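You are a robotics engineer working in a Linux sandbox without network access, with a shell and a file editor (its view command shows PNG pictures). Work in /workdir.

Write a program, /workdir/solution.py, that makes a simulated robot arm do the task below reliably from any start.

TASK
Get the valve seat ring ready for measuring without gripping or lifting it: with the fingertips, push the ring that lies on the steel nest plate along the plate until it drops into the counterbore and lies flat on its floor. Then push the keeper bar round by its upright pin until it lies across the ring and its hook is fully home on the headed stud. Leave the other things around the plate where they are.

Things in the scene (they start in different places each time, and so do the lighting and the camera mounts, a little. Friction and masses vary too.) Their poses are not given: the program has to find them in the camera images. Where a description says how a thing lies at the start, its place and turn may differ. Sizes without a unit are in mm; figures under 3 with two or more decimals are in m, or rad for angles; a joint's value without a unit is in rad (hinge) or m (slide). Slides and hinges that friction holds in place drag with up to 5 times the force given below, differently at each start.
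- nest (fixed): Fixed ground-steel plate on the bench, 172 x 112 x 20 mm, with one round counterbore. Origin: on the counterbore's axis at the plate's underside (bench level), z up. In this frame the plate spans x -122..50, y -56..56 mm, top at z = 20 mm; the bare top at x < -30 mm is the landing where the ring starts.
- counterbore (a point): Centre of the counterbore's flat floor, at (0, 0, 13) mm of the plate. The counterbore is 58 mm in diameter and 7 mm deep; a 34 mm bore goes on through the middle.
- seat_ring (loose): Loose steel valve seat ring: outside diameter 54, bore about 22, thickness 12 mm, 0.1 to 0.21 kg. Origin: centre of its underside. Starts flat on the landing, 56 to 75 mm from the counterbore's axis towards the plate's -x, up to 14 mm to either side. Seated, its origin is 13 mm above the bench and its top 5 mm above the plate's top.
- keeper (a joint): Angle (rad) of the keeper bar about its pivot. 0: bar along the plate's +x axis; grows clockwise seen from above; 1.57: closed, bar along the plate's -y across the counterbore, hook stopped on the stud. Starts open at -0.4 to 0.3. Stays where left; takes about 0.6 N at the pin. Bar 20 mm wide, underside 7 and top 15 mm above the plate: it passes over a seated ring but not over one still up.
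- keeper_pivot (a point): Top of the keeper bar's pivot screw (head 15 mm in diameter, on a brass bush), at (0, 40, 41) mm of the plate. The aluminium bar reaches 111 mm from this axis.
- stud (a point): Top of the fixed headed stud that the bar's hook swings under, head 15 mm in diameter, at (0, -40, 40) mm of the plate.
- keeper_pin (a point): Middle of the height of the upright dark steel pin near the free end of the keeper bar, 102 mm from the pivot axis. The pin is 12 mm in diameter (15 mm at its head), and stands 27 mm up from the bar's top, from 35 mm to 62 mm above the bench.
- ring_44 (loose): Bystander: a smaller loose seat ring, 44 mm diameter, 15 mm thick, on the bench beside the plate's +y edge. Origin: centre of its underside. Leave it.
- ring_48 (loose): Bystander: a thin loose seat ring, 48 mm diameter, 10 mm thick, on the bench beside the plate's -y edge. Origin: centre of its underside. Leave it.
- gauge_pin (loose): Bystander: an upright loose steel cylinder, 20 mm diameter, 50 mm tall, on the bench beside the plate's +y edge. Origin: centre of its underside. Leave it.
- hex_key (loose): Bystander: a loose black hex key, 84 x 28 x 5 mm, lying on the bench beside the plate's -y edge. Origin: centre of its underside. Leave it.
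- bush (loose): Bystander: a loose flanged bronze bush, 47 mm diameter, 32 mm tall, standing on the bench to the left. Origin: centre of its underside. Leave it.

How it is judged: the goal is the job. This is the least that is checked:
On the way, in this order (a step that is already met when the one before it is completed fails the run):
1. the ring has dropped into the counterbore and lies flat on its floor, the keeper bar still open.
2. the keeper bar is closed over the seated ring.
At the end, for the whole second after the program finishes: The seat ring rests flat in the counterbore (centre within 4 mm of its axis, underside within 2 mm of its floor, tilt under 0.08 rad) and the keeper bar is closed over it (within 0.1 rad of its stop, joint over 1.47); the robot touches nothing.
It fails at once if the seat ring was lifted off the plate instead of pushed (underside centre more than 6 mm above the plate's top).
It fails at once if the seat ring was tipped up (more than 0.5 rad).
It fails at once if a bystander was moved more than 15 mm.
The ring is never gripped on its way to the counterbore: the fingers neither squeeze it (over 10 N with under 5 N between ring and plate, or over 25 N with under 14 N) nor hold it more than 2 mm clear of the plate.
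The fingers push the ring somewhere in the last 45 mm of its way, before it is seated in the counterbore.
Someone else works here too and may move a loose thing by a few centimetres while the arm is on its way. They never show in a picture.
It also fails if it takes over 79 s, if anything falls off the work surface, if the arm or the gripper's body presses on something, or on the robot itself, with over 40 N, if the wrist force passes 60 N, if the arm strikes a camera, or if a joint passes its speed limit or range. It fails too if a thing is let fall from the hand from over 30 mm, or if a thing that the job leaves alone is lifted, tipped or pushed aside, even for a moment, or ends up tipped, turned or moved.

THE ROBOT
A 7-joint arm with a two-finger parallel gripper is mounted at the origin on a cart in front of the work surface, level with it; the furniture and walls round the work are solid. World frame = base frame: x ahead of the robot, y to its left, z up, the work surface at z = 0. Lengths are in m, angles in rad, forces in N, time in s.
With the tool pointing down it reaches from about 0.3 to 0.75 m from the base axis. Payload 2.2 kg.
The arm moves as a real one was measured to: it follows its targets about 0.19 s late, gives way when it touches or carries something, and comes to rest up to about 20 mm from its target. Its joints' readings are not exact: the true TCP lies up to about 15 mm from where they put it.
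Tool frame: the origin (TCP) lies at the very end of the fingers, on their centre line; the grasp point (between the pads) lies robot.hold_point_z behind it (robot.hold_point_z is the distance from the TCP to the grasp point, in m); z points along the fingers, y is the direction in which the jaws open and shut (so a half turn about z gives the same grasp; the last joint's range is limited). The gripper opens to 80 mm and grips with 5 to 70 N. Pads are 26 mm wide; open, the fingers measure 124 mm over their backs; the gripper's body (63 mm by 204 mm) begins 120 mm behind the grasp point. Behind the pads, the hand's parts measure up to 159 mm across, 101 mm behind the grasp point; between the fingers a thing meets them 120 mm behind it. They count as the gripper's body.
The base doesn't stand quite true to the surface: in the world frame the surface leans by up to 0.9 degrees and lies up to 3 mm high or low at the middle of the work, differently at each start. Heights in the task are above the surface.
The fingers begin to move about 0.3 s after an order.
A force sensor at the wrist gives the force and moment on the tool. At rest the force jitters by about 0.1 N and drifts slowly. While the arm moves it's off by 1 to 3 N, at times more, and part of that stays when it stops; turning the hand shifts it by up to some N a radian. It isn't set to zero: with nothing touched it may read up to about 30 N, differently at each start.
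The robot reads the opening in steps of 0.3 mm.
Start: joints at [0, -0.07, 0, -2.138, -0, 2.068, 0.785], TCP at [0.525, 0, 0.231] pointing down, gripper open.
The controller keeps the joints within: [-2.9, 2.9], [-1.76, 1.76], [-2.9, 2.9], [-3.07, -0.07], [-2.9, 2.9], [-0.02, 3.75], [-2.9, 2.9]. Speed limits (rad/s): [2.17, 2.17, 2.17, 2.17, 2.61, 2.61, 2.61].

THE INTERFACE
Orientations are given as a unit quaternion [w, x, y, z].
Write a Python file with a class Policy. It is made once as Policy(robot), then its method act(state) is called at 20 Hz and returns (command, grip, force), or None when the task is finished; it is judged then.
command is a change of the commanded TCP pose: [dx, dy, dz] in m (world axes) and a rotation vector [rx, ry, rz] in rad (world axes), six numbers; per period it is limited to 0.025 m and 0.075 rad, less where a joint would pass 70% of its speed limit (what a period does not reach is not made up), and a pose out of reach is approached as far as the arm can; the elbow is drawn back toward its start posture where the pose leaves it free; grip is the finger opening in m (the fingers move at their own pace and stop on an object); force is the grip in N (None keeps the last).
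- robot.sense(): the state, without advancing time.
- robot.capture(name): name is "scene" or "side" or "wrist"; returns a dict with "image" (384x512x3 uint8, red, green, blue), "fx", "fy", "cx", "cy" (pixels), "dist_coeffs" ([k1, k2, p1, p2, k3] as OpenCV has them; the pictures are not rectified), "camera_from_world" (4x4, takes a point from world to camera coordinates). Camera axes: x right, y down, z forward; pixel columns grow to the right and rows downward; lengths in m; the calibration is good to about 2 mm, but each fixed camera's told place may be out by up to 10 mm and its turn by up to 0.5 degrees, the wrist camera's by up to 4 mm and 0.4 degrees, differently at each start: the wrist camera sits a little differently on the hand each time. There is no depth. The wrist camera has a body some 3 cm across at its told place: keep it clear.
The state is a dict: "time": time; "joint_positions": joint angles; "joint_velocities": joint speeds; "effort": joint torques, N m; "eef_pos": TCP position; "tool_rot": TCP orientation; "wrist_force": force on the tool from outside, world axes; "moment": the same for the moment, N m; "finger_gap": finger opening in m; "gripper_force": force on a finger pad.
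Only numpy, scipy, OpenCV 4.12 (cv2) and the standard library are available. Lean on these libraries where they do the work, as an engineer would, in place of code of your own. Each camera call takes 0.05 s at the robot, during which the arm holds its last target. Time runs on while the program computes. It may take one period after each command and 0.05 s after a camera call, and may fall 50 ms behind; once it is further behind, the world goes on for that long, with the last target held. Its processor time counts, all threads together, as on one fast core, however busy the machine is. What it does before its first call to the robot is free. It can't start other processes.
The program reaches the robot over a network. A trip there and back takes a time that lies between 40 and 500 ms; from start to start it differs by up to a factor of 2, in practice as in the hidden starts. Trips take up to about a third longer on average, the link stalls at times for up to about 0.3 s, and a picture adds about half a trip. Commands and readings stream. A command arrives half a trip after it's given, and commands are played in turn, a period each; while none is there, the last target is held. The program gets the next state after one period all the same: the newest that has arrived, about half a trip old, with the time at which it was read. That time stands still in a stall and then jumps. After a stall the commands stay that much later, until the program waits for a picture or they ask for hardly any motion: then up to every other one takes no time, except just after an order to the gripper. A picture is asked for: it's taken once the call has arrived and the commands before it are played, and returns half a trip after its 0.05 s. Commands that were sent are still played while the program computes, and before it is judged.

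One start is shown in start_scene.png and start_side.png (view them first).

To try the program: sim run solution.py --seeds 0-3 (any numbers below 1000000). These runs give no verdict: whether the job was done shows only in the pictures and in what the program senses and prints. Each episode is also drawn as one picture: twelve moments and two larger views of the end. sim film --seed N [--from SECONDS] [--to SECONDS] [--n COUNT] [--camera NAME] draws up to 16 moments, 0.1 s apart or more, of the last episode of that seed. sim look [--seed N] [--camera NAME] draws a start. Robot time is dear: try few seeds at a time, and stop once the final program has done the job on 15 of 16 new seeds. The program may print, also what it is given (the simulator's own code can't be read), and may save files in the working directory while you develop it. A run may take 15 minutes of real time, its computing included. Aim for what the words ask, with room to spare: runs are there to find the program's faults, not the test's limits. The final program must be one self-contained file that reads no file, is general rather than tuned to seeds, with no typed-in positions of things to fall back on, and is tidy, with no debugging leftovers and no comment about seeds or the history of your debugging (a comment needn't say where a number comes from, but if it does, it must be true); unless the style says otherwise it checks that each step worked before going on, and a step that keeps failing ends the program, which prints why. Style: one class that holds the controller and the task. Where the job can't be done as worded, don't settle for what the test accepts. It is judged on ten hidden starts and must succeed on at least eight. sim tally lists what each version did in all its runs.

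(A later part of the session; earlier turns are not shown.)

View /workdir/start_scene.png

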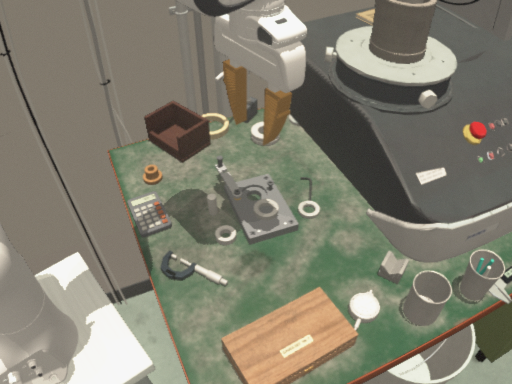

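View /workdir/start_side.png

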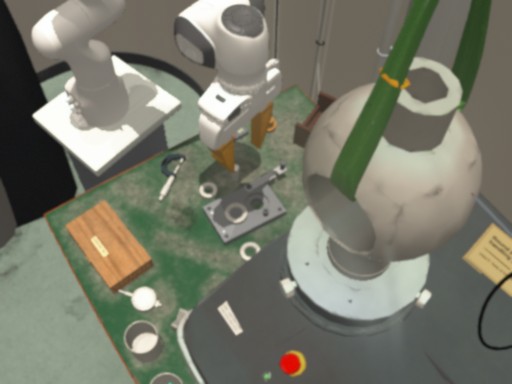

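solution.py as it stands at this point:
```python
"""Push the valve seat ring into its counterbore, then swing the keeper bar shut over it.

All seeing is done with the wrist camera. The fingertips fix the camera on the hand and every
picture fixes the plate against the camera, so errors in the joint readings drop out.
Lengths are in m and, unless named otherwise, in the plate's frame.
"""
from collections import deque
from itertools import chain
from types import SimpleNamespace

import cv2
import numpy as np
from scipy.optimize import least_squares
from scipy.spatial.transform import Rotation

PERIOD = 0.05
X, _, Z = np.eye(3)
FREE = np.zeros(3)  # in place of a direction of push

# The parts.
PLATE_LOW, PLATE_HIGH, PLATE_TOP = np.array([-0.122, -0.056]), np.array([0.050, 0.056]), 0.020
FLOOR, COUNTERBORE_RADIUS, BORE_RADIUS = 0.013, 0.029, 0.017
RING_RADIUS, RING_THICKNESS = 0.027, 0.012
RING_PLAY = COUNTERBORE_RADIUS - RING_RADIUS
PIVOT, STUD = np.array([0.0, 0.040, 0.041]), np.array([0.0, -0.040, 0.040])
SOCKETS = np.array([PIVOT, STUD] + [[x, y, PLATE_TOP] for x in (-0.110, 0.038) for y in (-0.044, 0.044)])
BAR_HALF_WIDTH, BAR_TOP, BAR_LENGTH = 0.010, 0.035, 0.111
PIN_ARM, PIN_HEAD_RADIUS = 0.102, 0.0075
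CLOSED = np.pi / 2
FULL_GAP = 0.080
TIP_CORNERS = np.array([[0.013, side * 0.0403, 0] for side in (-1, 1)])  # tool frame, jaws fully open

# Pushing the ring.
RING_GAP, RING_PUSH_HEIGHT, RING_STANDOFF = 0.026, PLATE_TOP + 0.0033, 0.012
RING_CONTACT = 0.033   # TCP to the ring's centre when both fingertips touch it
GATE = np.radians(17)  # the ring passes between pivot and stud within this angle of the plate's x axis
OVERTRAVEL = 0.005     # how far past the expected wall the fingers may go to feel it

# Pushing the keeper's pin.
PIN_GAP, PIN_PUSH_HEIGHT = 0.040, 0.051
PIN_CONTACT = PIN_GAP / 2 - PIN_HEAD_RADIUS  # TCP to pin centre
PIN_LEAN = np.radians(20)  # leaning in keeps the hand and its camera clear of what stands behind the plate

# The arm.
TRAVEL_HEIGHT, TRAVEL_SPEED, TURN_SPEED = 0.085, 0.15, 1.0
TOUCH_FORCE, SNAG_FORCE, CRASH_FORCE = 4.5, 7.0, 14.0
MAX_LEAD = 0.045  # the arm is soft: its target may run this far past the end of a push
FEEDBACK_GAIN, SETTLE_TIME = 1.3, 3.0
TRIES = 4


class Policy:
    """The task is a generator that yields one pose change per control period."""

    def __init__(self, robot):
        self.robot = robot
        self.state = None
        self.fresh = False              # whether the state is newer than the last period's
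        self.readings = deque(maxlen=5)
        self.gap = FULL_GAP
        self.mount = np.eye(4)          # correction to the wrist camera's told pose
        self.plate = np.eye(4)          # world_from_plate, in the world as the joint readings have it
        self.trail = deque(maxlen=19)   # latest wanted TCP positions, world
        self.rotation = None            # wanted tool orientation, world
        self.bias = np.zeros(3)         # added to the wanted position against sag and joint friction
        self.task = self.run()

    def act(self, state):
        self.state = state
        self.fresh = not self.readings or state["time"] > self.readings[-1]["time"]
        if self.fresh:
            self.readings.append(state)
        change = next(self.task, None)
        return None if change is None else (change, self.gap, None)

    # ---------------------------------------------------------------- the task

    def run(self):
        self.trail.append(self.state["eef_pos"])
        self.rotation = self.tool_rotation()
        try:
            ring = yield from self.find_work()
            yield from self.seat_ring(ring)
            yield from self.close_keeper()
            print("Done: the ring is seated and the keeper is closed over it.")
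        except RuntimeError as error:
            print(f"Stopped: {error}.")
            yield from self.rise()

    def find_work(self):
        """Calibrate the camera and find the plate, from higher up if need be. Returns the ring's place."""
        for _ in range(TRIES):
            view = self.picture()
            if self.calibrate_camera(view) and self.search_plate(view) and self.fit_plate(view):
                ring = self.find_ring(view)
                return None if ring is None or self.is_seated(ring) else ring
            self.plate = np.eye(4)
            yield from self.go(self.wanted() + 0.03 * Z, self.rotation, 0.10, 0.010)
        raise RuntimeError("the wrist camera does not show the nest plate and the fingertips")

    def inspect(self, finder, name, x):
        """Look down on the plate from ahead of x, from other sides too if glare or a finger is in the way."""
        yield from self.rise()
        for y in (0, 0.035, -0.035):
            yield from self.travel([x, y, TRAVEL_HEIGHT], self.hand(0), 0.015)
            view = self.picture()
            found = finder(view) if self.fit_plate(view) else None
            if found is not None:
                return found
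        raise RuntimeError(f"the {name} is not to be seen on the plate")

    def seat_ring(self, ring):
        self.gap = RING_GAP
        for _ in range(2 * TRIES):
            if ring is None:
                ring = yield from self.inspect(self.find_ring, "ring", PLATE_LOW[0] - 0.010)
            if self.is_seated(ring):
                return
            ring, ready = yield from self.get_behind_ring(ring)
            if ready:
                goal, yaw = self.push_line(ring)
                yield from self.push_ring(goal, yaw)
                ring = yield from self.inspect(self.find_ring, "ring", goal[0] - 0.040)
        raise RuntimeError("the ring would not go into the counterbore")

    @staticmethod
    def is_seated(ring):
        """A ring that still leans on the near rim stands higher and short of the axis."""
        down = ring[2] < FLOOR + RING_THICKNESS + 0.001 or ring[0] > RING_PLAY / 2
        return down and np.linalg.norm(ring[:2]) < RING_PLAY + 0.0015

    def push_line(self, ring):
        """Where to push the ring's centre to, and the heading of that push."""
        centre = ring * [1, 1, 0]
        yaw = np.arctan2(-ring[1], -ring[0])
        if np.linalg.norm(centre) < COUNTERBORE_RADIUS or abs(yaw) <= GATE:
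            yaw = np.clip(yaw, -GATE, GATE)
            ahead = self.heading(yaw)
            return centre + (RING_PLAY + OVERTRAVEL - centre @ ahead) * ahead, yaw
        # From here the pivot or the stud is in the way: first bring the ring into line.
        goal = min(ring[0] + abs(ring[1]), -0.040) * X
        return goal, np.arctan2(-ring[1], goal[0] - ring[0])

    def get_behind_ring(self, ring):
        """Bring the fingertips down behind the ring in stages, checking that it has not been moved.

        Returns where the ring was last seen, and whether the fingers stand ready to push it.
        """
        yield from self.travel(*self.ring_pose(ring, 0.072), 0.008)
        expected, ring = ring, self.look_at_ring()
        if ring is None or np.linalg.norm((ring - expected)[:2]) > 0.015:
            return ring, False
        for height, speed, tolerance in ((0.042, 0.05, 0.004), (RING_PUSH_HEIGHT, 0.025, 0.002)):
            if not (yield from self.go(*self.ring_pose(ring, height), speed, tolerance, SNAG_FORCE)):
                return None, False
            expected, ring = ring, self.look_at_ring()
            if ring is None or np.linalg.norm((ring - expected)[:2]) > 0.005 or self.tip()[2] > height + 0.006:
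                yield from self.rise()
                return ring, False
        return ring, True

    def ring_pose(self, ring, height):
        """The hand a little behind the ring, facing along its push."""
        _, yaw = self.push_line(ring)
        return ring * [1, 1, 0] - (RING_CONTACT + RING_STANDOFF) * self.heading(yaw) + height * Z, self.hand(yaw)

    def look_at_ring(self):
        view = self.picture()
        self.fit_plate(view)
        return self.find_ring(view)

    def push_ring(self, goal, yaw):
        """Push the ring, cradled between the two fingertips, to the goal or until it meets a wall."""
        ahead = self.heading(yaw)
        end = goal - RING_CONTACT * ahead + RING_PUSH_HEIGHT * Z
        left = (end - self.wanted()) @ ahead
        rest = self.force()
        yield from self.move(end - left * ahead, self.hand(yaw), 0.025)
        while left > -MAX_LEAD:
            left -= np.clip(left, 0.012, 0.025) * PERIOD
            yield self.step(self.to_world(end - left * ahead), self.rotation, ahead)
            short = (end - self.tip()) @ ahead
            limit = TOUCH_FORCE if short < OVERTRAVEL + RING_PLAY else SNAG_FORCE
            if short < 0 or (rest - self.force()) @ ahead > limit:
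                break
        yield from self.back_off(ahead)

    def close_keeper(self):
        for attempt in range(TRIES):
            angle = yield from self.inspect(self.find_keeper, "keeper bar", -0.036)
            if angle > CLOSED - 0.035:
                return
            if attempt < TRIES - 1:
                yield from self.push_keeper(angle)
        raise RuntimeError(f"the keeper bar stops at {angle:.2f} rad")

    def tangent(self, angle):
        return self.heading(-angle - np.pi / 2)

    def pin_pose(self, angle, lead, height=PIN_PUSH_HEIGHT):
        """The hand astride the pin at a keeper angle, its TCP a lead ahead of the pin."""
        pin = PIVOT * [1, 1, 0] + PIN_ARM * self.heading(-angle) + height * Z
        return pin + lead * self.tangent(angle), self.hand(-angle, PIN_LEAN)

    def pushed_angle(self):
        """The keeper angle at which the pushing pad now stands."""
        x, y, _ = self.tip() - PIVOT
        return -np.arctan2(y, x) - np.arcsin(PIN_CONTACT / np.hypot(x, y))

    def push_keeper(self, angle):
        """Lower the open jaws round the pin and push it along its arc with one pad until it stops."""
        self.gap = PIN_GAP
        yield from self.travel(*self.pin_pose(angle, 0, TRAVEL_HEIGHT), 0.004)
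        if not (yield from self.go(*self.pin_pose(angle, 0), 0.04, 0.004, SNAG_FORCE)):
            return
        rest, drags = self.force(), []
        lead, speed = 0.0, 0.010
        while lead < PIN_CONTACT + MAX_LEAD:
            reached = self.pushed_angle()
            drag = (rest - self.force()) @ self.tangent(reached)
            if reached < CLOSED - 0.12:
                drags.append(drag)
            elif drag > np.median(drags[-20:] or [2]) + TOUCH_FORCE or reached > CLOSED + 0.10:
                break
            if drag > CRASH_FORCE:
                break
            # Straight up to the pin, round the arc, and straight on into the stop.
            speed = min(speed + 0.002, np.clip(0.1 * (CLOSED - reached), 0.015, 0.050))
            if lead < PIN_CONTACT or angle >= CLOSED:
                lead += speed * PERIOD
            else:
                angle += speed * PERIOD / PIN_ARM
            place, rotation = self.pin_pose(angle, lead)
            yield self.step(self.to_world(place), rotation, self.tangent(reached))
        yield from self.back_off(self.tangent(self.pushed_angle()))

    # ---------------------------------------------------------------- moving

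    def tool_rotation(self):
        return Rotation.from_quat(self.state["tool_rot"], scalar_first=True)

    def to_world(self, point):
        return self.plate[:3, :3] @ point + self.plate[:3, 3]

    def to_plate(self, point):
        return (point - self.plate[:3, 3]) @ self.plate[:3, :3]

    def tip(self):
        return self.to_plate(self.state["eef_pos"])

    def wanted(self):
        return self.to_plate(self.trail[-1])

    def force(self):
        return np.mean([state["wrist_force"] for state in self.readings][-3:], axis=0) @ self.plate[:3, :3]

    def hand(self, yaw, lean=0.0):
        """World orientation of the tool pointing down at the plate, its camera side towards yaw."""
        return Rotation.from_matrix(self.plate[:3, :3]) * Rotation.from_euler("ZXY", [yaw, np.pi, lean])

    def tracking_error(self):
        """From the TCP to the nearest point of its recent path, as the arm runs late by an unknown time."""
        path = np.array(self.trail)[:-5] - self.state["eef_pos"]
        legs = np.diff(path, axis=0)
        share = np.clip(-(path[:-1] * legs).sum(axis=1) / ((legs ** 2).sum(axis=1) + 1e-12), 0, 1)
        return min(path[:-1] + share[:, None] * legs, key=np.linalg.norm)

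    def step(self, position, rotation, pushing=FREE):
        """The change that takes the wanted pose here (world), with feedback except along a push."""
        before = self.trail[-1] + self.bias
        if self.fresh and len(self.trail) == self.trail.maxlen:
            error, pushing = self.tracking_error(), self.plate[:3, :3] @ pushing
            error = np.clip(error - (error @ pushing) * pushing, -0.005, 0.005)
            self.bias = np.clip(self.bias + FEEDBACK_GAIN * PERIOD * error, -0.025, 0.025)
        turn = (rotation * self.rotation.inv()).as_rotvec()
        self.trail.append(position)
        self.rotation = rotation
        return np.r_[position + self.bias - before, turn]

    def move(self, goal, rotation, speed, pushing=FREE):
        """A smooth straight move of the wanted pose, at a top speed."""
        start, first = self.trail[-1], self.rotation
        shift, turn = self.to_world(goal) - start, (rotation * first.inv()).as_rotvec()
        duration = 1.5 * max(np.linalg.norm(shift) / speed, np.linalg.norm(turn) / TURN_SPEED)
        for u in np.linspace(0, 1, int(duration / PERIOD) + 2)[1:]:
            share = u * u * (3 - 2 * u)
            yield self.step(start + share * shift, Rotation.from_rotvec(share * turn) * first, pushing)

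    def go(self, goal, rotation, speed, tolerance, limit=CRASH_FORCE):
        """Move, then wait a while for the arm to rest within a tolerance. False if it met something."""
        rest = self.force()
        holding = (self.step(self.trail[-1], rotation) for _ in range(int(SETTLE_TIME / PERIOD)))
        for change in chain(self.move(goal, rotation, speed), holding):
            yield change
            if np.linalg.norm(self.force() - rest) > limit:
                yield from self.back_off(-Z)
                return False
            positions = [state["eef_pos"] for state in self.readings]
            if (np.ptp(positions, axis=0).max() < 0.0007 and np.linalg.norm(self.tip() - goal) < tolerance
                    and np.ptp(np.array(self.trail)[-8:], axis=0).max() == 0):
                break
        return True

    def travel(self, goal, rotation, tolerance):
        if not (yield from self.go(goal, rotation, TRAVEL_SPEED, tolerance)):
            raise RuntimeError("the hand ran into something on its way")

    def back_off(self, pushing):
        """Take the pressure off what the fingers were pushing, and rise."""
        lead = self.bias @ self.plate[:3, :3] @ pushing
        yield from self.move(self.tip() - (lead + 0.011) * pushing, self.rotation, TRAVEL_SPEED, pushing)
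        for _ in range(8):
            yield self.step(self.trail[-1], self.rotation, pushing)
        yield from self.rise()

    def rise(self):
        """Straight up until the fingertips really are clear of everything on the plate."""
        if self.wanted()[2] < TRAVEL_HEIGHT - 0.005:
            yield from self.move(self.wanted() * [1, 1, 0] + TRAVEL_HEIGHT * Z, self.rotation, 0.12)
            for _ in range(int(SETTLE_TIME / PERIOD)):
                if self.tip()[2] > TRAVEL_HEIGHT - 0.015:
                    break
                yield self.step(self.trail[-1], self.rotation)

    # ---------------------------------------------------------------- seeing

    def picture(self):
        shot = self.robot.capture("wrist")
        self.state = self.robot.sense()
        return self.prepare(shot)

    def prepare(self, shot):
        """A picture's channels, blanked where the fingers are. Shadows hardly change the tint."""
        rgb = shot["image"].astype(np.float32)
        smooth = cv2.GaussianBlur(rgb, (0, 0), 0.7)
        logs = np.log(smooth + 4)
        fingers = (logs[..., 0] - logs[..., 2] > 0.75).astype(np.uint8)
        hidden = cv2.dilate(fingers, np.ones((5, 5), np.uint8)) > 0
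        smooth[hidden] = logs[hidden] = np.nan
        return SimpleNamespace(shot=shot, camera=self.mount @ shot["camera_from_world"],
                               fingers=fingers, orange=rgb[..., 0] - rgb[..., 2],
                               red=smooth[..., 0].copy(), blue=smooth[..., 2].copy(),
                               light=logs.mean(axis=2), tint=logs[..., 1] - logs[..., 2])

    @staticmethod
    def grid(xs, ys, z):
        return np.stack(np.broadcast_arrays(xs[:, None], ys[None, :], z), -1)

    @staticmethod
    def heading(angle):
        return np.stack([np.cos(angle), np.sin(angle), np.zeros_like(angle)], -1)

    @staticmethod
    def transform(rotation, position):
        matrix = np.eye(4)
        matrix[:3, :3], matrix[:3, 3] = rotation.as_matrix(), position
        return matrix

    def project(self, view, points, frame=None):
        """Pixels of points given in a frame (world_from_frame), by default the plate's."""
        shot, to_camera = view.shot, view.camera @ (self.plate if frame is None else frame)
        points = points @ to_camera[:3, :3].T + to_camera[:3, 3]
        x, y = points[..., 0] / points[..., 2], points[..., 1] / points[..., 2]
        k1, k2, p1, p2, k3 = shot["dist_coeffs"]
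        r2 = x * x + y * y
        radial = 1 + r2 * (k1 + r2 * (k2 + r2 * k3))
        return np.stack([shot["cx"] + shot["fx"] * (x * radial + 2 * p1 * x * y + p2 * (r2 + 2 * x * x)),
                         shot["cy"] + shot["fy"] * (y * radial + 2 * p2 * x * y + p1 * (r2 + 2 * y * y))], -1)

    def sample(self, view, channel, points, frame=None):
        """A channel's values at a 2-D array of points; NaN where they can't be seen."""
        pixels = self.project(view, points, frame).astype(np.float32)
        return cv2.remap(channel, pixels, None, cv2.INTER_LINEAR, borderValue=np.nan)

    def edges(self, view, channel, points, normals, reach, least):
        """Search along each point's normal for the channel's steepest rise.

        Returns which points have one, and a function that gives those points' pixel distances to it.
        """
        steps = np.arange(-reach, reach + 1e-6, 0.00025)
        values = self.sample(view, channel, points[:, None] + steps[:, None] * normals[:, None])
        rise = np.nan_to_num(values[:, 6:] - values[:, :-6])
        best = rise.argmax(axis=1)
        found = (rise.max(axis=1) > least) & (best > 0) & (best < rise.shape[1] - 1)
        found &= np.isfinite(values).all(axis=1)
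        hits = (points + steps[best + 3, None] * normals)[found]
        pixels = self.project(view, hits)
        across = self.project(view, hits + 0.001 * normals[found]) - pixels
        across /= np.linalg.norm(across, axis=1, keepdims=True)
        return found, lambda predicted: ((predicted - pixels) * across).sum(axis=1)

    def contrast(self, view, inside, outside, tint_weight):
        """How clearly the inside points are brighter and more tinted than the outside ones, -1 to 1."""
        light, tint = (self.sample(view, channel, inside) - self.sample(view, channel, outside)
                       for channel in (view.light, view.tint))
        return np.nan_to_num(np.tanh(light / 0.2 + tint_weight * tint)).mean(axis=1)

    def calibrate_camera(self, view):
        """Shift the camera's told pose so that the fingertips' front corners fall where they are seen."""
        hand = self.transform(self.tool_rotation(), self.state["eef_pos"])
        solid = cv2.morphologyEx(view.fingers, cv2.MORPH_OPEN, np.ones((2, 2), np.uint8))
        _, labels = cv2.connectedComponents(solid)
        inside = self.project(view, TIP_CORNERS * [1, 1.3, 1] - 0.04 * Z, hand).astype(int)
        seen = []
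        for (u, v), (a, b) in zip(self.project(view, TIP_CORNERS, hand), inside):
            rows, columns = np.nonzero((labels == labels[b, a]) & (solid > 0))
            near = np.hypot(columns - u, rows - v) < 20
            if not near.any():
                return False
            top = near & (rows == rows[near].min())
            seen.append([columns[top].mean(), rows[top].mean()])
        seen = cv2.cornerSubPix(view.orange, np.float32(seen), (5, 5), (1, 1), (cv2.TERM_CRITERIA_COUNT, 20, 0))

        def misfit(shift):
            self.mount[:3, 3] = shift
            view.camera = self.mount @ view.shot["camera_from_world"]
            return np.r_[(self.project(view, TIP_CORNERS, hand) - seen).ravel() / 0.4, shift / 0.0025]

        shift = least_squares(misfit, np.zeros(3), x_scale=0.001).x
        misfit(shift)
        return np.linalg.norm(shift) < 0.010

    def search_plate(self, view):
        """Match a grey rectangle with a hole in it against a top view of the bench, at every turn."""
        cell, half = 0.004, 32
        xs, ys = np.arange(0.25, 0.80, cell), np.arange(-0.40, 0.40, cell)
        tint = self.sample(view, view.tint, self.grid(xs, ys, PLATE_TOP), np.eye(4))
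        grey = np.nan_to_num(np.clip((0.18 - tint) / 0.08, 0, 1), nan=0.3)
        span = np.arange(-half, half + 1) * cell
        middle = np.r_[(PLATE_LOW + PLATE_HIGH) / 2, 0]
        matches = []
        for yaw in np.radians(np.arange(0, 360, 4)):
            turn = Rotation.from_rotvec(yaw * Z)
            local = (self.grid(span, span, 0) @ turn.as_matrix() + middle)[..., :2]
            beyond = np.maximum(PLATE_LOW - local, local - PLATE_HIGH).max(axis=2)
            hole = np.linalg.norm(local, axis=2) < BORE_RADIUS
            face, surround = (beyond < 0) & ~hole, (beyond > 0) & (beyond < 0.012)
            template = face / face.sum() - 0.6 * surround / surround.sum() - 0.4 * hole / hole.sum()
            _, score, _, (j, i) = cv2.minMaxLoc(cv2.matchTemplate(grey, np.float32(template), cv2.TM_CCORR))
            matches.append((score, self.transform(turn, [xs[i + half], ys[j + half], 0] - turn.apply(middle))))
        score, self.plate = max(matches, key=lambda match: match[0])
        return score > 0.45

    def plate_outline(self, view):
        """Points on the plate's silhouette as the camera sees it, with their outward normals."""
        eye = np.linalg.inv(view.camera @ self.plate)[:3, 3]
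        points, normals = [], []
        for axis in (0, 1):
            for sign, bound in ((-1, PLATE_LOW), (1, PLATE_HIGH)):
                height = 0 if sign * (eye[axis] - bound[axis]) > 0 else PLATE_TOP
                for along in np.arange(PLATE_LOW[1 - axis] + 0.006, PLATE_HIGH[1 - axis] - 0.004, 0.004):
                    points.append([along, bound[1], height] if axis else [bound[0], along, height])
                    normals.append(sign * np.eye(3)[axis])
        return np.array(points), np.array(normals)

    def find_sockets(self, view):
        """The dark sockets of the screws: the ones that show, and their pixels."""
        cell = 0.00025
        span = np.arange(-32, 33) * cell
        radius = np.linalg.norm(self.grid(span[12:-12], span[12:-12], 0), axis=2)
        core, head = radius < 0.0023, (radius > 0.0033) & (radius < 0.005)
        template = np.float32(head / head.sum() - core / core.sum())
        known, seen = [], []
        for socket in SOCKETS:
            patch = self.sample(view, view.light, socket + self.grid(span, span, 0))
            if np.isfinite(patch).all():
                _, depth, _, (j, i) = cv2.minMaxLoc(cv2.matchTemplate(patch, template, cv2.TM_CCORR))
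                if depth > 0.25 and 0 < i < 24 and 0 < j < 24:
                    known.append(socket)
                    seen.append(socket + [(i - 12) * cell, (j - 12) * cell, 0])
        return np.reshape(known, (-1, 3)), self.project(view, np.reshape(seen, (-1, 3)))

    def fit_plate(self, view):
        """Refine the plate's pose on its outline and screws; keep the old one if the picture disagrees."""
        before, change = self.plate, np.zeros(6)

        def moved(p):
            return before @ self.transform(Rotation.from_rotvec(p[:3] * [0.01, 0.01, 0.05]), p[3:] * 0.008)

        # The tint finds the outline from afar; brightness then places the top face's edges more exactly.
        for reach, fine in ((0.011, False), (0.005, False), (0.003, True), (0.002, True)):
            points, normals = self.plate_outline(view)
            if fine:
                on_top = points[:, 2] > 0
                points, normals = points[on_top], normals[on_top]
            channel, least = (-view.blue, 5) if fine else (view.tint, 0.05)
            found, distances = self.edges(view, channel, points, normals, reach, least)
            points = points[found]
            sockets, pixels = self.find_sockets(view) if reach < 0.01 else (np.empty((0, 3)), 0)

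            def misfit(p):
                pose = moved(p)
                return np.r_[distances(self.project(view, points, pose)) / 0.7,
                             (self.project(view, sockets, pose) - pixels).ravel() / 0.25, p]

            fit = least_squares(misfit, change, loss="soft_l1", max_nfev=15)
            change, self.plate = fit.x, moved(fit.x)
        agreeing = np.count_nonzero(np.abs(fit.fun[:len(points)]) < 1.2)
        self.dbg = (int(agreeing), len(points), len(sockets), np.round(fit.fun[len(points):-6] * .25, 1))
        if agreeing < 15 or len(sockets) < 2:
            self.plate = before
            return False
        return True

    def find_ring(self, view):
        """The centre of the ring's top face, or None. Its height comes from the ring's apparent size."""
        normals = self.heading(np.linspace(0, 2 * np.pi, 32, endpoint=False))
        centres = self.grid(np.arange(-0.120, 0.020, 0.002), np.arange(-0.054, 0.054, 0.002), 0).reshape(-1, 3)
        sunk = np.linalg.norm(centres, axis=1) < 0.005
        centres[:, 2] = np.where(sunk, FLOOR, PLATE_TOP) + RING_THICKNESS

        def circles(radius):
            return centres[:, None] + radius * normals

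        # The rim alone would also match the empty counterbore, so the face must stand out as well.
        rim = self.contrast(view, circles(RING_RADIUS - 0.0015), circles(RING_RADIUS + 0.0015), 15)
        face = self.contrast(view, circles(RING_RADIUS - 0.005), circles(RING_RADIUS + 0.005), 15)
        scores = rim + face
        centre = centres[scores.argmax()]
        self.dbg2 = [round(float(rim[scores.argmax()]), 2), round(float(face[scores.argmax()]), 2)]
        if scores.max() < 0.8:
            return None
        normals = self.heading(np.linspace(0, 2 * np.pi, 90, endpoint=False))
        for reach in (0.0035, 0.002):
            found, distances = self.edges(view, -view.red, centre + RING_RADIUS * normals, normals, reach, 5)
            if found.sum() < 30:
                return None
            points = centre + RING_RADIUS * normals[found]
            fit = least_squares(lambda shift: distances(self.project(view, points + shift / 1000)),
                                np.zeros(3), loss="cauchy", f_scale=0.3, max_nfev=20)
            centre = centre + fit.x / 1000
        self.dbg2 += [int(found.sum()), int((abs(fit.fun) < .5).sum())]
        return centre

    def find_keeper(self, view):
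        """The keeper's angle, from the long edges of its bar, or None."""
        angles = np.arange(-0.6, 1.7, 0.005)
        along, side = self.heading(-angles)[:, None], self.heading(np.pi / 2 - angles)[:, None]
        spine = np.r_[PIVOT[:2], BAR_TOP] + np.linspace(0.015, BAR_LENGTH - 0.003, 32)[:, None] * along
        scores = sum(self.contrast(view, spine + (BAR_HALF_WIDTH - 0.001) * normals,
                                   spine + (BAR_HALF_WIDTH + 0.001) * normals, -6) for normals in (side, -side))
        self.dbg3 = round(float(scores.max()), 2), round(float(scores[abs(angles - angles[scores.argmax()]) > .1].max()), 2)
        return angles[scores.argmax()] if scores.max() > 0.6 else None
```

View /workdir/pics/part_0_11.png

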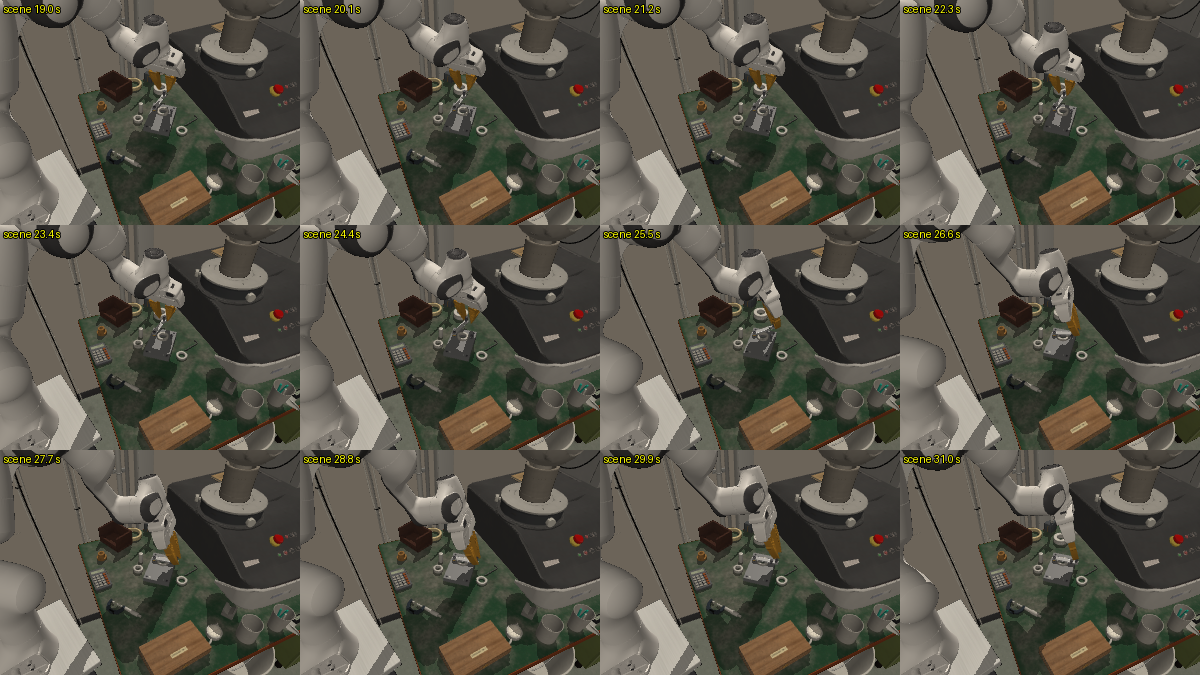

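```bash
cd /workdir; mkdir -p looks; for s in $(seq 100 159); do f=$(sim look --seed $s --camera wrist | awk '{print $2}'); mv $f looks/$s.png; done; cat > t9.py <<'E'
import pickle,glob,time,cv2,numpy as np
from solution import *
np.set_printoptions(precision=1,suppress=True,linewidth=200)
d=pickle.load(open(sorted(glob.glob('data/start*'))[1],'rb'))
for f in sorted(glob.glob('looks/*.png')):
    c=dict(d['wrist']); c['image']=cv2.imread(f)[...,::-1]
    P=Policy(None); P.state=d['st']; v=P.prepare(c); a=P.calibrate_camera(v); b=P.search_plate(v); ok=P.fit_plate(v); r=P.find_ring(v); k=P.find_keeper(v)
    pv=P.to_world(PIVOT); cl=(0.728+.23*pv[1]-pv[0])*.975
    print(f[6:9],a,b,ok,P.mount[:3,3]*1e3,P.plate[:3,3]*1e3,Rotation.from_matrix(P.plate[:3,:3]).as_euler('xyz',degrees=True),'CL %.0f'%(cl*1e3),P.dbg[:3],'| ring',None if r is None else r*1e3,P.dbg2[:2],'| k',k and round(k,2),P.dbg3)
E
python3 t9.py
```

```text
100 True True True [-0.7  1.9  0.5] [553.2 -52.5   4.8] [-0.8  0.5 35.6] CL 189 (88, 88, 4) | ring [-56.6   2.7  30.7] [0.95, 0.98] | k -0.13 (1.86, 0.32)
101 True True True [-0.3  1.6 -1.3] [539.7 -20.5   2.3] [-1.3  0.4 56.6] CL 217 (73, 73, 5) | ring [-70.3   1.2  31.6] [0.93, 0.97] | k 0.28 (1.67, 0.23)
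102 True True True [-0.9 -3.   2.6] [547.4 -41.2   1.8] [-0.8  0.1 45.4] CL 201 (86, 86, 4) | ring [-62.1  -0.9  30.9] [0.95, 0.99] | k -0.04 (1.82, 0.35)
103 True True True [1.2 0.8 0.2] [538.2 -84.3   3.3] [-0.9  0.3 66.3] CL 206 (99, 99, 6) | ring [-58.9 -11.   30.7] [0.78, 0.87] | k -0.37 (1.82, 0.2)
104 True True True [-1.4  1.3 -0.3] [513.2 -20.8   3.3] [-0.6  0.3 39. ] CL 236 (45, 45, 4) | ring [-67.7   7.   31.2] [0.64, 0.76] | k 0.1 (1.51, 0.41)
105 True True True [ 2.7 -1.1 -0.3] [559.   78.4   6.1] [-0.5  0.4 53.5] CL 219 (77, 77, 5) | ring [-67.5  -7.8  30. ] [0.94, 0.88] | k -0.13 (1.83, 0.37)
106 False True True [  4.6   1.  -27.7] [513.1 -35.7 -22.3] [-0.8 -0.3 71.2] CL 242 (42, 42, 5) | ring [-76.4  12.3  32.2] [0.95, 0.98] | k -0.11 (1.66, 0.35)
107 True True True [ 0.1 -1.   1.6] [574.2  -4.1   4.4] [-0.6  0.5 61.9] CL 188 (123, 123, 5) | ring [-63.9   7.8  26.9] [0.95, 0.99] | k -0.19 (1.77, 0.26)
108 True True True [-1.   1.2  3.4] [530.1  41.3   6.3] [-0.8 -0.6 47.4] CL 238 (84, 84, 5) | ring [-78.4  11.3  32.6] [0.85, 0.87] | k -0.02 (1.79, 0.35)
109 True True True [ 3.3 -1.7 -0.8] [529.2  27.3   5.9] [-2.1  0.5 46.3] CL 235 (69, 69, 5) | ring [-64.   -8.1  29.6] [0.95, 0.99] | k 0.08 (1.73, 0.49)
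110 True True True [-0.4  1.8 -1. ] [527.7 -37.8   4. ] [-1.5  0.  53. ] CL 224 (45, 45, 4) | ring [-78.5  -5.9  32. ] [0.96, 0.99] | k 0.11 (1.72, 0.49)
111 True True True [0.1 0.6 1.1] [504.3  14.1   7.1] [-1.4  0.3 59. ] CL 260 (60, 60, 4) | ring [-59.8 -12.2  34. ] [0.87, 0.86] | k -0.23 (1.66, 0.47)
112 True True True [ 1.5 -1.  -0.8] [543.6 -58.1   3.8] [-1.5  0.5 61.3] CL 206 (107, 107, 5) | ring [-78.1   1.4  30.5] [0.92, 0.94] | k 0.12 (1.7, 0.6)
113 True True True [ 0.  -4.  -1.1] [552.  -87.8   8. ] [-0.8  0.6 56.9] CL 190 (108, 108, 5) | ring [-66.4  14.   31.2] [0.88, 0.92] | k -0.05 (1.79, 0.4)
114 True True True [-0.7 -0.2  1.7] [525.7 -96.9   4.5] [-1.5  0.7 60.5] CL 215 (98, 98, 6) | ring [-63.    3.9  32.6] [0.93, 0.93] | k -0.33 (1.71, 0.22)
115 True True True [-1.1 -3.3  2.1] [511.5  59.4   0.8] [-0.9  0.3 64.8] CL 264 (81, 81, 6) | ring [-79.7   3.2  30.1] [0.94, 0.99] | k -0.38 (1.61, 0.4)
116 True True True [-2.5 -4.6  1.6] [575.4  59.9   7.9] [-1.1  0.3 69.5] CL 203 (82, 82, 5) | ring [-65.4   3.3  29.6] [0.89, 0.93] | k -0.07 (1.86, 0.38)
117 True True True [-0.2 -2.8  3.6] [494.5   1.1   3.8] [-0.5  0.  47.8] CL 263 (37, 37, 5) | ring [-65.2  -5.4  30.9] [0.69, 0.68] | k -0.35 (1.83, 0.34)
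118 True True True [-1.8 -1.1  0.6] [514.  -49.8   2.1] [-0.6  0.2 42. ] CL 230 (74, 74, 5) | ring [-63.7 -13.2  34.6] [0.71, 0.71] | k -0.29 (1.66, 0.29)
119 False True True [0. 0. 0.] [572.   60.6   4.3] [-0.8  0.1 39.5] CL 198 (85, 85, 6) | ring [-60.9 -13.   29.4] [0.78, 0.77] | k 0.29 (1.76, 0.39)
120 True True True [-2.6 -1.5  0.8] [567.7   4.8   1.9] [-1.   0.8 58.4] CL 196 (124, 124, 4) | ring [-64.5   2.3  28.3] [0.92, 0.7] | k 0.15 (1.72, 0.51)
121 True True True [ 1.6 -2.8 -1.5] [528.3  43.6   4.2] [-1.   0.3 56. ] CL 242 (76, 76, 6) | ring [-63.4   7.6  33.5] [0.89, 0.95] | k -0.35 (1.84, 0.41)
122 True True True [-0.2 -0.2  2. ] [542.5 -23.6   5. ] [-1.3  0.  41.9] CL 209 (86, 86, 5) | ring [-60.2   0.6  28. ] [0.93, 0.98] | k -0.36 (1.79, 0.32)
123 True True True [-1.2  0.4  0.2] [543.8 -29.4   8. ] [-0.5  0.1 35.3] CL 203 (93, 93, 4) | ring [-70.5  -3.2  32.7] [0.86, 0.84] | k 0.16 (1.82, 0.23)
124 True True True [-0.5  1.1  1.5] [541.5  13.8   1.8] [-0.5  0.5 62.2] CL 224 (67, 67, 4) | ring [-72.2  -5.9  31.7] [0.93, 0.67] | k 0.02 (1.74, 0.27)
125 True True True [ 0.4 -0.4 -1.3] [591.1  30.4   2.6] [-0.9 -0.2 40.9] CL 173 (123, 123, 5) | ring [-73.5   8.4  28.9] [0.72, 0.67] | k 0.2 (1.78, 0.32)
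126 True True True [-1.9 -0.2  0.5] [573.8 102.1   1. ] [-1.1  1.2 70.8] CL 214 (87, 87, 5) | ring [-80.   15.3  32.4] [0.97, 0.98] | k 0.16 (1.79, 0.63)
127 True True True [-2.  -0.1  1.6] [542.1 -64.    1.9] [-0.9  0.2 64.9] CL 207 (107, 107, 5) | ring [-70.7   2.2  32.5] [0.92, 0.97] | k 0.12 (1.58, 0.48)
128 True True True [ 1.4 -3.4 -0.6] [577.   51.5   2.7] [-0.3  0.4 49. ] CL 194 (81, 81, 5) | ring [-74.4  -4.1  33.1] [0.72, 0.75] | k -0.13 (1.26, 0.29)
129 True True True [-2.4  0.5  1.8] [ 530.1 -112.     6.2] [-1.2  0.1 67.4] CL 208 (107, 107, 5) | ring [-59.9   8.   31.6] [0.98, 0.99] | k -0.06 (1.7, 0.27)
130 True True True [2.8 1.1 1.3] [554.7 -94.6   8.2] [-0.8  0.  51.8] CL 184 (108, 108, 5) | ring [-62.4   9.8  29.6] [0.89, 0.92] | k 0.05 (1.79, 0.43)
131 True True True [-2.1 -2.5  1.1] [570.2  63.7   2.6] [-1.3  0.1 40. ] CL 201 (84, 84, 5) | ring [-81.3  23.4  31.2] [0.94, 0.99] | k 0.15 (1.73, 0.49)
132 True True True [ 0.7 -0.4 -1.2] [492.5  24.4   5.3] [-1.   0.7 67. ] CL 275 (60, 60, 4) | ring [-58.8   1.9  34.2] [0.71, 0.77] | k -0.23 (1.19, 0.29)
133 True True True [-0.7 -3.  -1.1] [523.9 -53.9   5.9] [-1.4  0.2 55.6] CL 225 (84, 84, 5) | ring [-63.6  -7.5  31.2] [0.98, 0.99] | k 0.26 (1.78, 0.34)
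134 True True True [-3.3 -3.   1.6] [543.  -14.6   1.7] [-0.3  0.4 63.1] CL 216 (64, 64, 4) | ring [-73.8   8.4  32.9] [0.83, 0.87] | k 0.01 (1.81, 0.23)
135 True True True [-2.  -0.5  3.6] [564.9  76.7   0.7] [-0.3  1.2 71.1] CL 216 (82, 82, 5) | ring [-73.8  -3.   34.5] [0.93, 0.97] | k -0.18 (1.86, 0.35)
136 True True True [-2.2 -1.3 -4. ] [515.3 -32.4  -2.6] [-0.6  0.1 48. ] CL 235 (44, 44, 4) | ring [-59.4   0.1  30.5] [0.73, 0.73] | k -0.05 (1.7, 0.4)
137 True True True [ 0.8 -4.5 -0.2] [551.9  45.5   2.8] [-1.4  0.2 57.5] CL 220 (84, 84, 6) | ring [-79.1   5.6  31.8] [0.85, 0.91] | k 0.29 (1.75, 0.34)
138 True True True [-5.6 -2.3 -0.7] [558.3  78.9   0.4] [-0.4  0.9 69.2] CL 223 (70, 70, 5) | ring [-58.8   2.3  32.1] [0.95, 0.99] | k -0.22 (1.63, 0.39)
139 True True True [-1.5  1.7 -0.1] [ 562.3 -108.1    8. ] [-0.8  0.4 37.1] CL 168 (107, 107, 6) | ring [-80.6   5.7  33.5] [0.96, 0.98] | k 0.27 (1.73, 0.26)
140 True True True [-1.9 -0.7  0.4] [567.9  28.9   4.7] [-0.5  0.3 42.7] CL 196 (83, 83, 5) | ring [-74.1 -10.1  32.7] [0.99, 1.0] | k 0.13 (1.72, 0.41)
141 True True True [ 0.2  1.9 -1.3] [581.9  86.5   6. ] [-0.2  0.3 41.1] CL 194 (80, 80, 5) | ring [-64.7   2.5  32.3] [0.97, 0.99] | k -0.12 (1.61, 0.4)
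142 True True True [ 0.4  2.  -0.6] [500.6  -7.7   2. ] [-0.1  0.3 70.1] CL 260 (64, 64, 4) | ring [-82.3  -8.8  30.8] [0.76, 0.7] | k 0.21 (1.38, 0.32)
143 True True True [-0.2 -0.4  2.7] [590.   67.7   2.6] [-0.6  0.1 58.8] CL 188 (81, 81, 5) | ring [-76.3  -5.3  30.8] [0.97, 0.99] | k -0.03 (1.84, 0.4)
144 True True True [-1.4 -2.8  3.8] [491.3  -2.    4.1] [-0.5  0.1 37.5] CL 261 (49, 49, 4) | ring [-72.5   3.4  32.1] [0.65, 0.68] | k 0.18 (1.66, 0.39)
145 True True True [ 0.1  2.2 -3.1] [524.9  35.6   2.7] [-1.2 -0.1 42.2] CL 240 (76, 77, 5) | ring [-58.4   5.5  29.8] [0.95, 0.99] | k -0.1 (1.66, 0.31)
146 True True True [3.  1.1 1.1] [527.7   2.4   4.5] [-1.   0.8 46.6] CL 231 (73, 73, 6) | ring [-76.7  -8.1  30.4] [0.87, 0.87] | k 0.3 (1.72, 0.3)
147 True True True [ 0.1 -1.3  3.4] [532.4  14.7   3.5] [-1.1  0.4 55. ] CL 232 (75, 75, 5) | ring [-60.6  -5.8  29.8] [0.95, 0.97] | k 0.16 (1.59, 0.52)
148 True True True [-1.1 -2.7 -1.1] [556.8 -12.2   5.2] [-0.3 -0.3 45.4] CL 199 (120, 120, 5) | ring [-57.2   1.1  29.3] [0.95, 0.98] | k 0.22 (1.65, 0.24)
149 True True True [-2.1  0.7 -1.9] [529.   63.6   1.8] [-0.6  0.3 61.8] CL 247 (79, 79, 5) | ring [-63.8 -11.1  32.8] [0.9, 0.85] | k 0.05 (1.77, 0.38)
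150 True True True [-0.3 -1.1  1.8] [501.5  66.7   1.9] [-1.8  0.8 46.8] CL 271 (77, 77, 5) | ring [-62.1   6.1  31.8] [0.96, 0.98] | k -0.3 (1.75, 0.37)
151 True True True [-2.9  0.8 -0.9] [572.8  87.3   1.1] [-1.6  0.4 59.9] CL 210 (77, 77, 6) | ring [-89.    3.   30.7] [0.94, 0.98] | k -0.35 (1.84, 0.26)
152 True True True [ 0.9 -1.8 -2.6] [543.2 -71.4   2.7] [-0.9  0.3 54.1] CL 202 (97, 97, 5) | ring [-72.8  10.1  32.1] [0.96, 0.98] | k -0.06 (1.73, 0.37)
153 True True True [ 0.2 -1.  -0.2] [566.2  90.5   1.4] [-0.7  1.1 66.1] CL 218 (82, 82, 5) | ring [-68.   12.3  32.2] [0.93, 0.95] | k 0.06 (1.61, 0.37)
154 True True True [-2.1 -0.7  0.4] [521.2  24.6   2.3] [-0.8  0.1 41.9] CL 240 (72, 72, 5) | ring [-57.5 -12.2  32.2] [0.97, 0.99] | k -0.14 (1.54, 0.33)
155 True True True [-1.1  0.4  4.5] [557.4  26.6   6.2] [-0.1  0.6 58.2] CL 210 (82, 82, 6) | ring [-70.5   6.6  30.1] [0.87, 0.86] | k -0.26 (1.8, 0.4)
156 True True True [0.2 0.4 1.6] [540.3 -88.8   7.4] [-1.6 -0.2 37. ] CL 195 (86, 86, 4) | ring [-69.5   7.4  32.2] [0.96, 1.0] | k 0.16 (1.82, 0.33)
157 True True True [-2.7 -0.6 -1.1] [541.3 -21.6   2.5] [-1.4 -0.3 41.4] CL 211 (88, 88, 4) | ring [-68.6  11.5  31.4] [0.83, 0.83] | k -0.19 (1.82, 0.32)
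158 True True True [1.6 0.8 0.6] [577.7  63.8   3.6] [-0.6  1.  58.8] CL 199 (75, 75, 5) | ring [-61.6  -6.8  28.6] [0.97, 0.99] | k -0.22 (1.81, 0.31)
159 True True True [-3.3 -3.7  2.2] [549.9  58.9   2.1] [-1.2 -0.1 45. ] CL 222 (76, 76, 5) | ring [-56.2  -3.   29.9] [0.91, 0.87] | k -0.16 (1.57, 0.32)
```

```bash
cd /workdir; cat > t10.py <<'E'
import cv2,numpy as np
out=[]
for s in (106,119,136,138):
    im=cv2.imread('looks/%d.png'%s); l=np.log(cv2.GaussianBlur(im.astype(np.float32),(0,0),.7)+4)
    m=np.clip((l[...,2]-l[...,0])*170,0,255).astype(np.uint8)
    a=np.hstack([im[195:285,140:340],np.dstack([m]*3)[195:285,140:340]])
    out.append(cv2.resize(a,None,fx=4,fy=4,interpolation=cv2.INTER_NEAREST))
    print(im[250,160],im[240,305],im[240,175],im[260,300])
cv2.imwrite('z.png',np.vstack(out))
import glob
v=[]
for f in sorted(glob.glob('looks/*.png')):
    l=np.log(cv2.GaussianBlur(cv2.imread(f).astype(np.float32),(0,0),.7)+4); d=l[...,2]-l[...,0]
    v.append((np.percentile(d[250:290,145:160],[2,50]).tolist()+np.percentile(d[260:290,312:330],[2,50]).tolist()+[np.percentile(d[20:110,150:300],99.5)]))
print(np.min(v,0),np.max(v,0))
E
python3 t10.py
```

View /workdir/z.png

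```text
[ 43  86 121] [ 50  89 116] [ 38  83 117] [ 45  87 129]
[21 61 88] [ 25  77 109] [34 67 95] [19 67 94]
[27 57 78] [ 42  80 111] [115 142 138] [31 58 78]
[ 24  73 106] [ 32  85 120] [117 147 142] [ 20  71 106]
[-0.0206784   0.97751153  0.95673631  1.08517969  0.10504741] [1.3182599  1.42476213 1.32261515 1.46924591 0.28433564]
```

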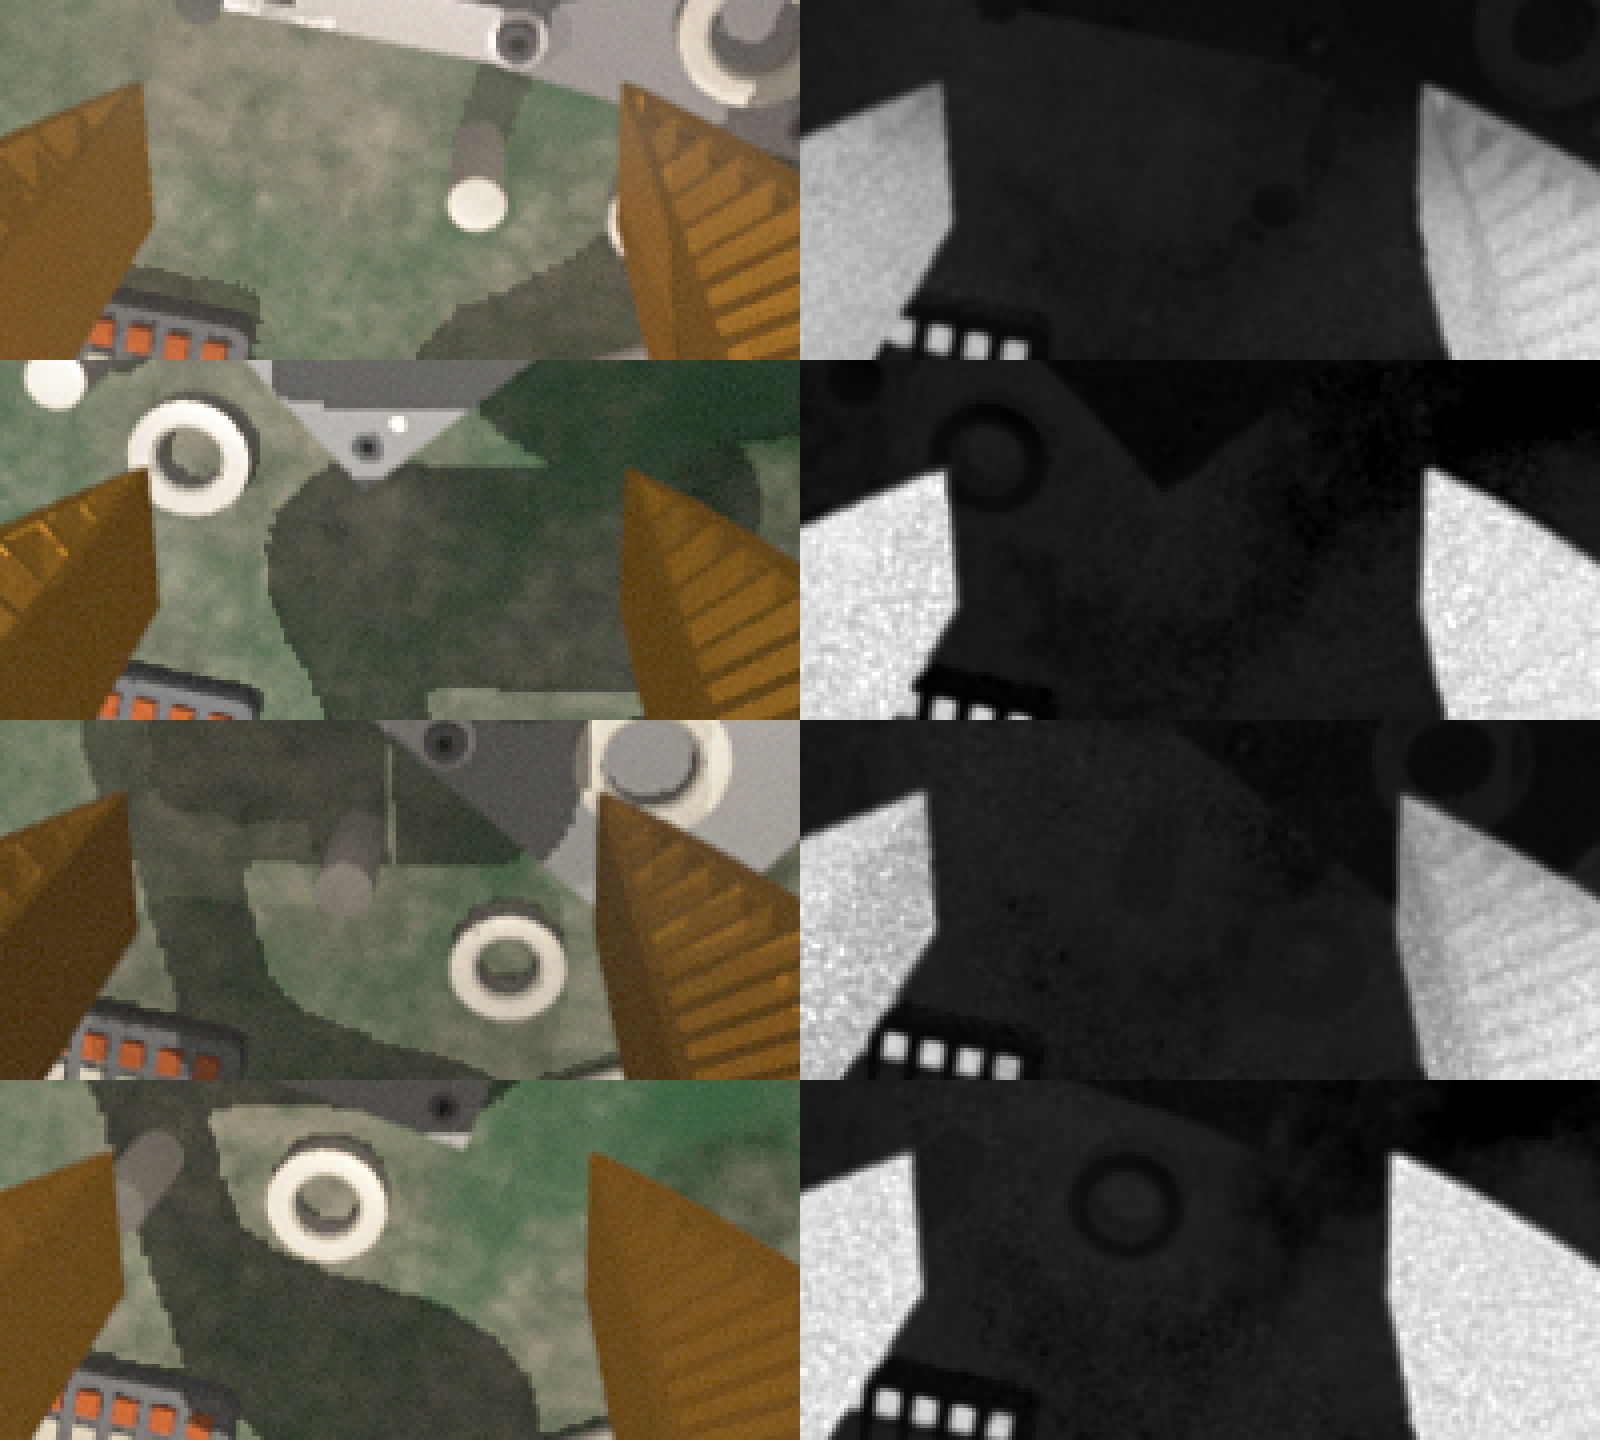

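```bash
cd /workdir; cat > edit.py <<'E'
s=open('solution.py').read()
def rep(a,b):
    global s
    assert s.count(a)==1,a
    s=s.replace(a,b)
rep('''TIP_CORNERS = np.array([[0.013, side * 0.0403, 0] for side in (-1, 1)])  # tool frame, jaws fully open
''','''PAD_HALF_WIDTH, TIP_THICKNESS, TIP_TAPER = 0.013, 0.0005, 0.55  # each fingertip is a wedge
''')
rep('''        fingers = (logs[..., 0] - logs[..., 2] > 0.75).astype(np.uint8)
        hidden = cv2.dilate(fingers, np.ones((5, 5), np.uint8)) > 0
''','''        orange = logs[..., 0] - logs[..., 2]
        hidden = cv2.dilate(np.uint8(orange > 0.65), np.ones((5, 5), np.uint8)) > 0
''')
rep('fingers=fingers, orange=rgb[..., 0] - rgb[..., 2],','orange=orange, red_excess=rgb[..., 0] - 1.2 * rgb[..., 2],')
rep('def edges(self, view, channel, points, normals, reach, least):','def edges(self, view, channel, points, normals, reach, least, frame=None):')
rep('steps[:, None] * normals[:, None])','steps[:, None] * normals[:, None], frame)')
rep('pixels = self.project(view, hits)','pixels = self.project(view, hits, frame)')
rep('hits + 0.001 * normals[found]) - pixels','hits + 0.001 * normals[found], frame) - pixels')
a=s.index('    def calibrate_camera'); b=s.index('    def search_plate')
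s=s[:a]+'''    @staticmethod
    def fingertip_outline():
        """Tool-frame points on the open fingertips' silhouettes, with normals that point into the fingers."""
        points, normals = [], []
        for side in (-1, 1):
            for share in np.linspace(0, 1, 20):
                points.append([0.009 - 0.020 * share, side * FULL_GAP / 2, 0])
                normals.append([0, side, 0])
                up = 0.004 + 0.016 * share
                points.append([PAD_HALF_WIDTH, side * (FULL_GAP / 2 + TIP_THICKNESS + TIP_TAPER * up), -up])
                normals.append([-0.9, -0.43 * side, 0])
        return np.array(points), np.array(normals)

    def calibrate_camera(self, view):
        """Shift the camera's told pose so that the fingertips fall where they are seen."""
        hand = self.transform(self.tool_rotation(), self.state["eef_pos"])
        points, normals = self.fingertip_outline()

        def shift_camera(millimetres):
            self.mount[:3, 3] = millimetres / 1000
            view.camera = self.mount @ view.shot["camera_from_world"]

        shift = np.zeros(3)
        for channel, reach, least in ((view.orange, 0.010, 0.25), (view.orange, 0.004, 0.25),
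                                      (view.red_excess, 0.0022, 12), (view.red_excess, 0.002, 12)):
            shift_camera(shift)
            found, distances = self.edges(view, channel, points, normals, reach, least, hand)

            def misfit(trial):
                shift_camera(trial)
                return np.r_[distances(self.project(view, points[found], hand)) / 0.5, trial / 3]

            fit = least_squares(misfit, shift, loss="soft_l1", max_nfev=15)
            shift = fit.x
        shift_camera(shift)
        self.dbg4 = (found, fit.fun[:-3] * .5)
        return np.count_nonzero(np.abs(fit.fun[:-3]) < 2) > 0.7 * len(points) and np.linalg.norm(shift) < 10

'''+s[b:]
open('solution.py','w').write(s)
E
python3 edit.py; cat > t11.py <<'E'
import pickle,glob,time,cv2,numpy as np,sys
import solution
from solution import *
np.set_printoptions(precision=2,suppress=True,linewidth=200)
if len(sys.argv)>1: solution.TIP_THICKNESS,solution.TIP_TAPER=map(float,sys.argv[1:3])
d=pickle.load(open(sorted(glob.glob('data/start*'))[1],'rb'))
M=[];R=[]
for f in sorted(glob.glob('looks/*.png')):
    c=dict(d['wrist']); c['image']=cv2.imread(f)[...,::-1]
    P=Policy(None); P.state=d['st']; v=P.prepare(c); a=P.calibrate_camera(v)
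    r=np.full(80,np.nan); r[P.dbg4[0]]=P.dbg4[1]; R.append(r); M.append(P.mount[:3,3]*1e3)
    if not a or f[6:9] in('106','119','136','138') or P.dbg4[0].sum()<74: print(f,a,M[-1],P.dbg4[0].sum())
print(np.mean(M,0),np.std(M,0),np.abs(M).max(0)); print(np.nanmean(R,0).reshape(2,20,2).transpose(0,2,1).reshape(4,20)[:,::2], np.nanstd(R))
for f in sorted(glob.glob('data/run*'))[1:4]:
    log,pics,mount=pickle.load(open(f,'rb')); P=Policy(None); P.state=pics[0][1]; P.calibrate_camera(P.prepare(pics[0][0])); print(mount[:3,3]*1e3,P.mount[:3,3]*1e3)
log,pics=pickle.load(open(sorted(glob.glob('data/exp*'))[-1],'rb'))
for n,c,st in pics[:2]:
    P=Policy(None); P.state=st; P.calibrate_camera(P.prepare(c)); print(P.mount[:3,3]*1e3)
E
python3 t11.py
```

```text
looks/106.png True [-0.34 -0.82 -1.74] 80
looks/119.png True [ 0.33  3.41 -1.44] 80
looks/136.png True [-3.82 -2.25 -0.  ] 80
looks/138.png True [-5.55 -2.5  -1.78] 80
[-0.52 -0.86 -0.56] [1.75 1.86 1.77] [5.55 4.69 4.23]
[[-0.14 -0.    0.07 -0.08 -0.09 -0.1  -0.   -0.09 -0.15 -0.06]
 [-0.24 -0.3  -0.24 -0.17 -0.1  -0.01 -0.06 -0.03 -0.06 -0.09]
 [-0.04  0.06  0.04  0.01  0.06  0.06  0.1   0.12  0.06  0.07]
 [-0.12 -0.1  -0.02 -0.01  0.08  0.16  0.25  0.31  0.36  0.22]] 0.3209589721621699
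[ 0.48 -3.76 -0.41] [ 0.46 -3.81 -0.6 ]
[-0.73 -1.85  1.14] [-0.5  -2.01  1.87]
[-0.61 -0.32 -2.22] [-0.47 -0.48 -2.85]
[ 0.21  1.79 -0.05]
[-0.22  1.8   2.01]
```

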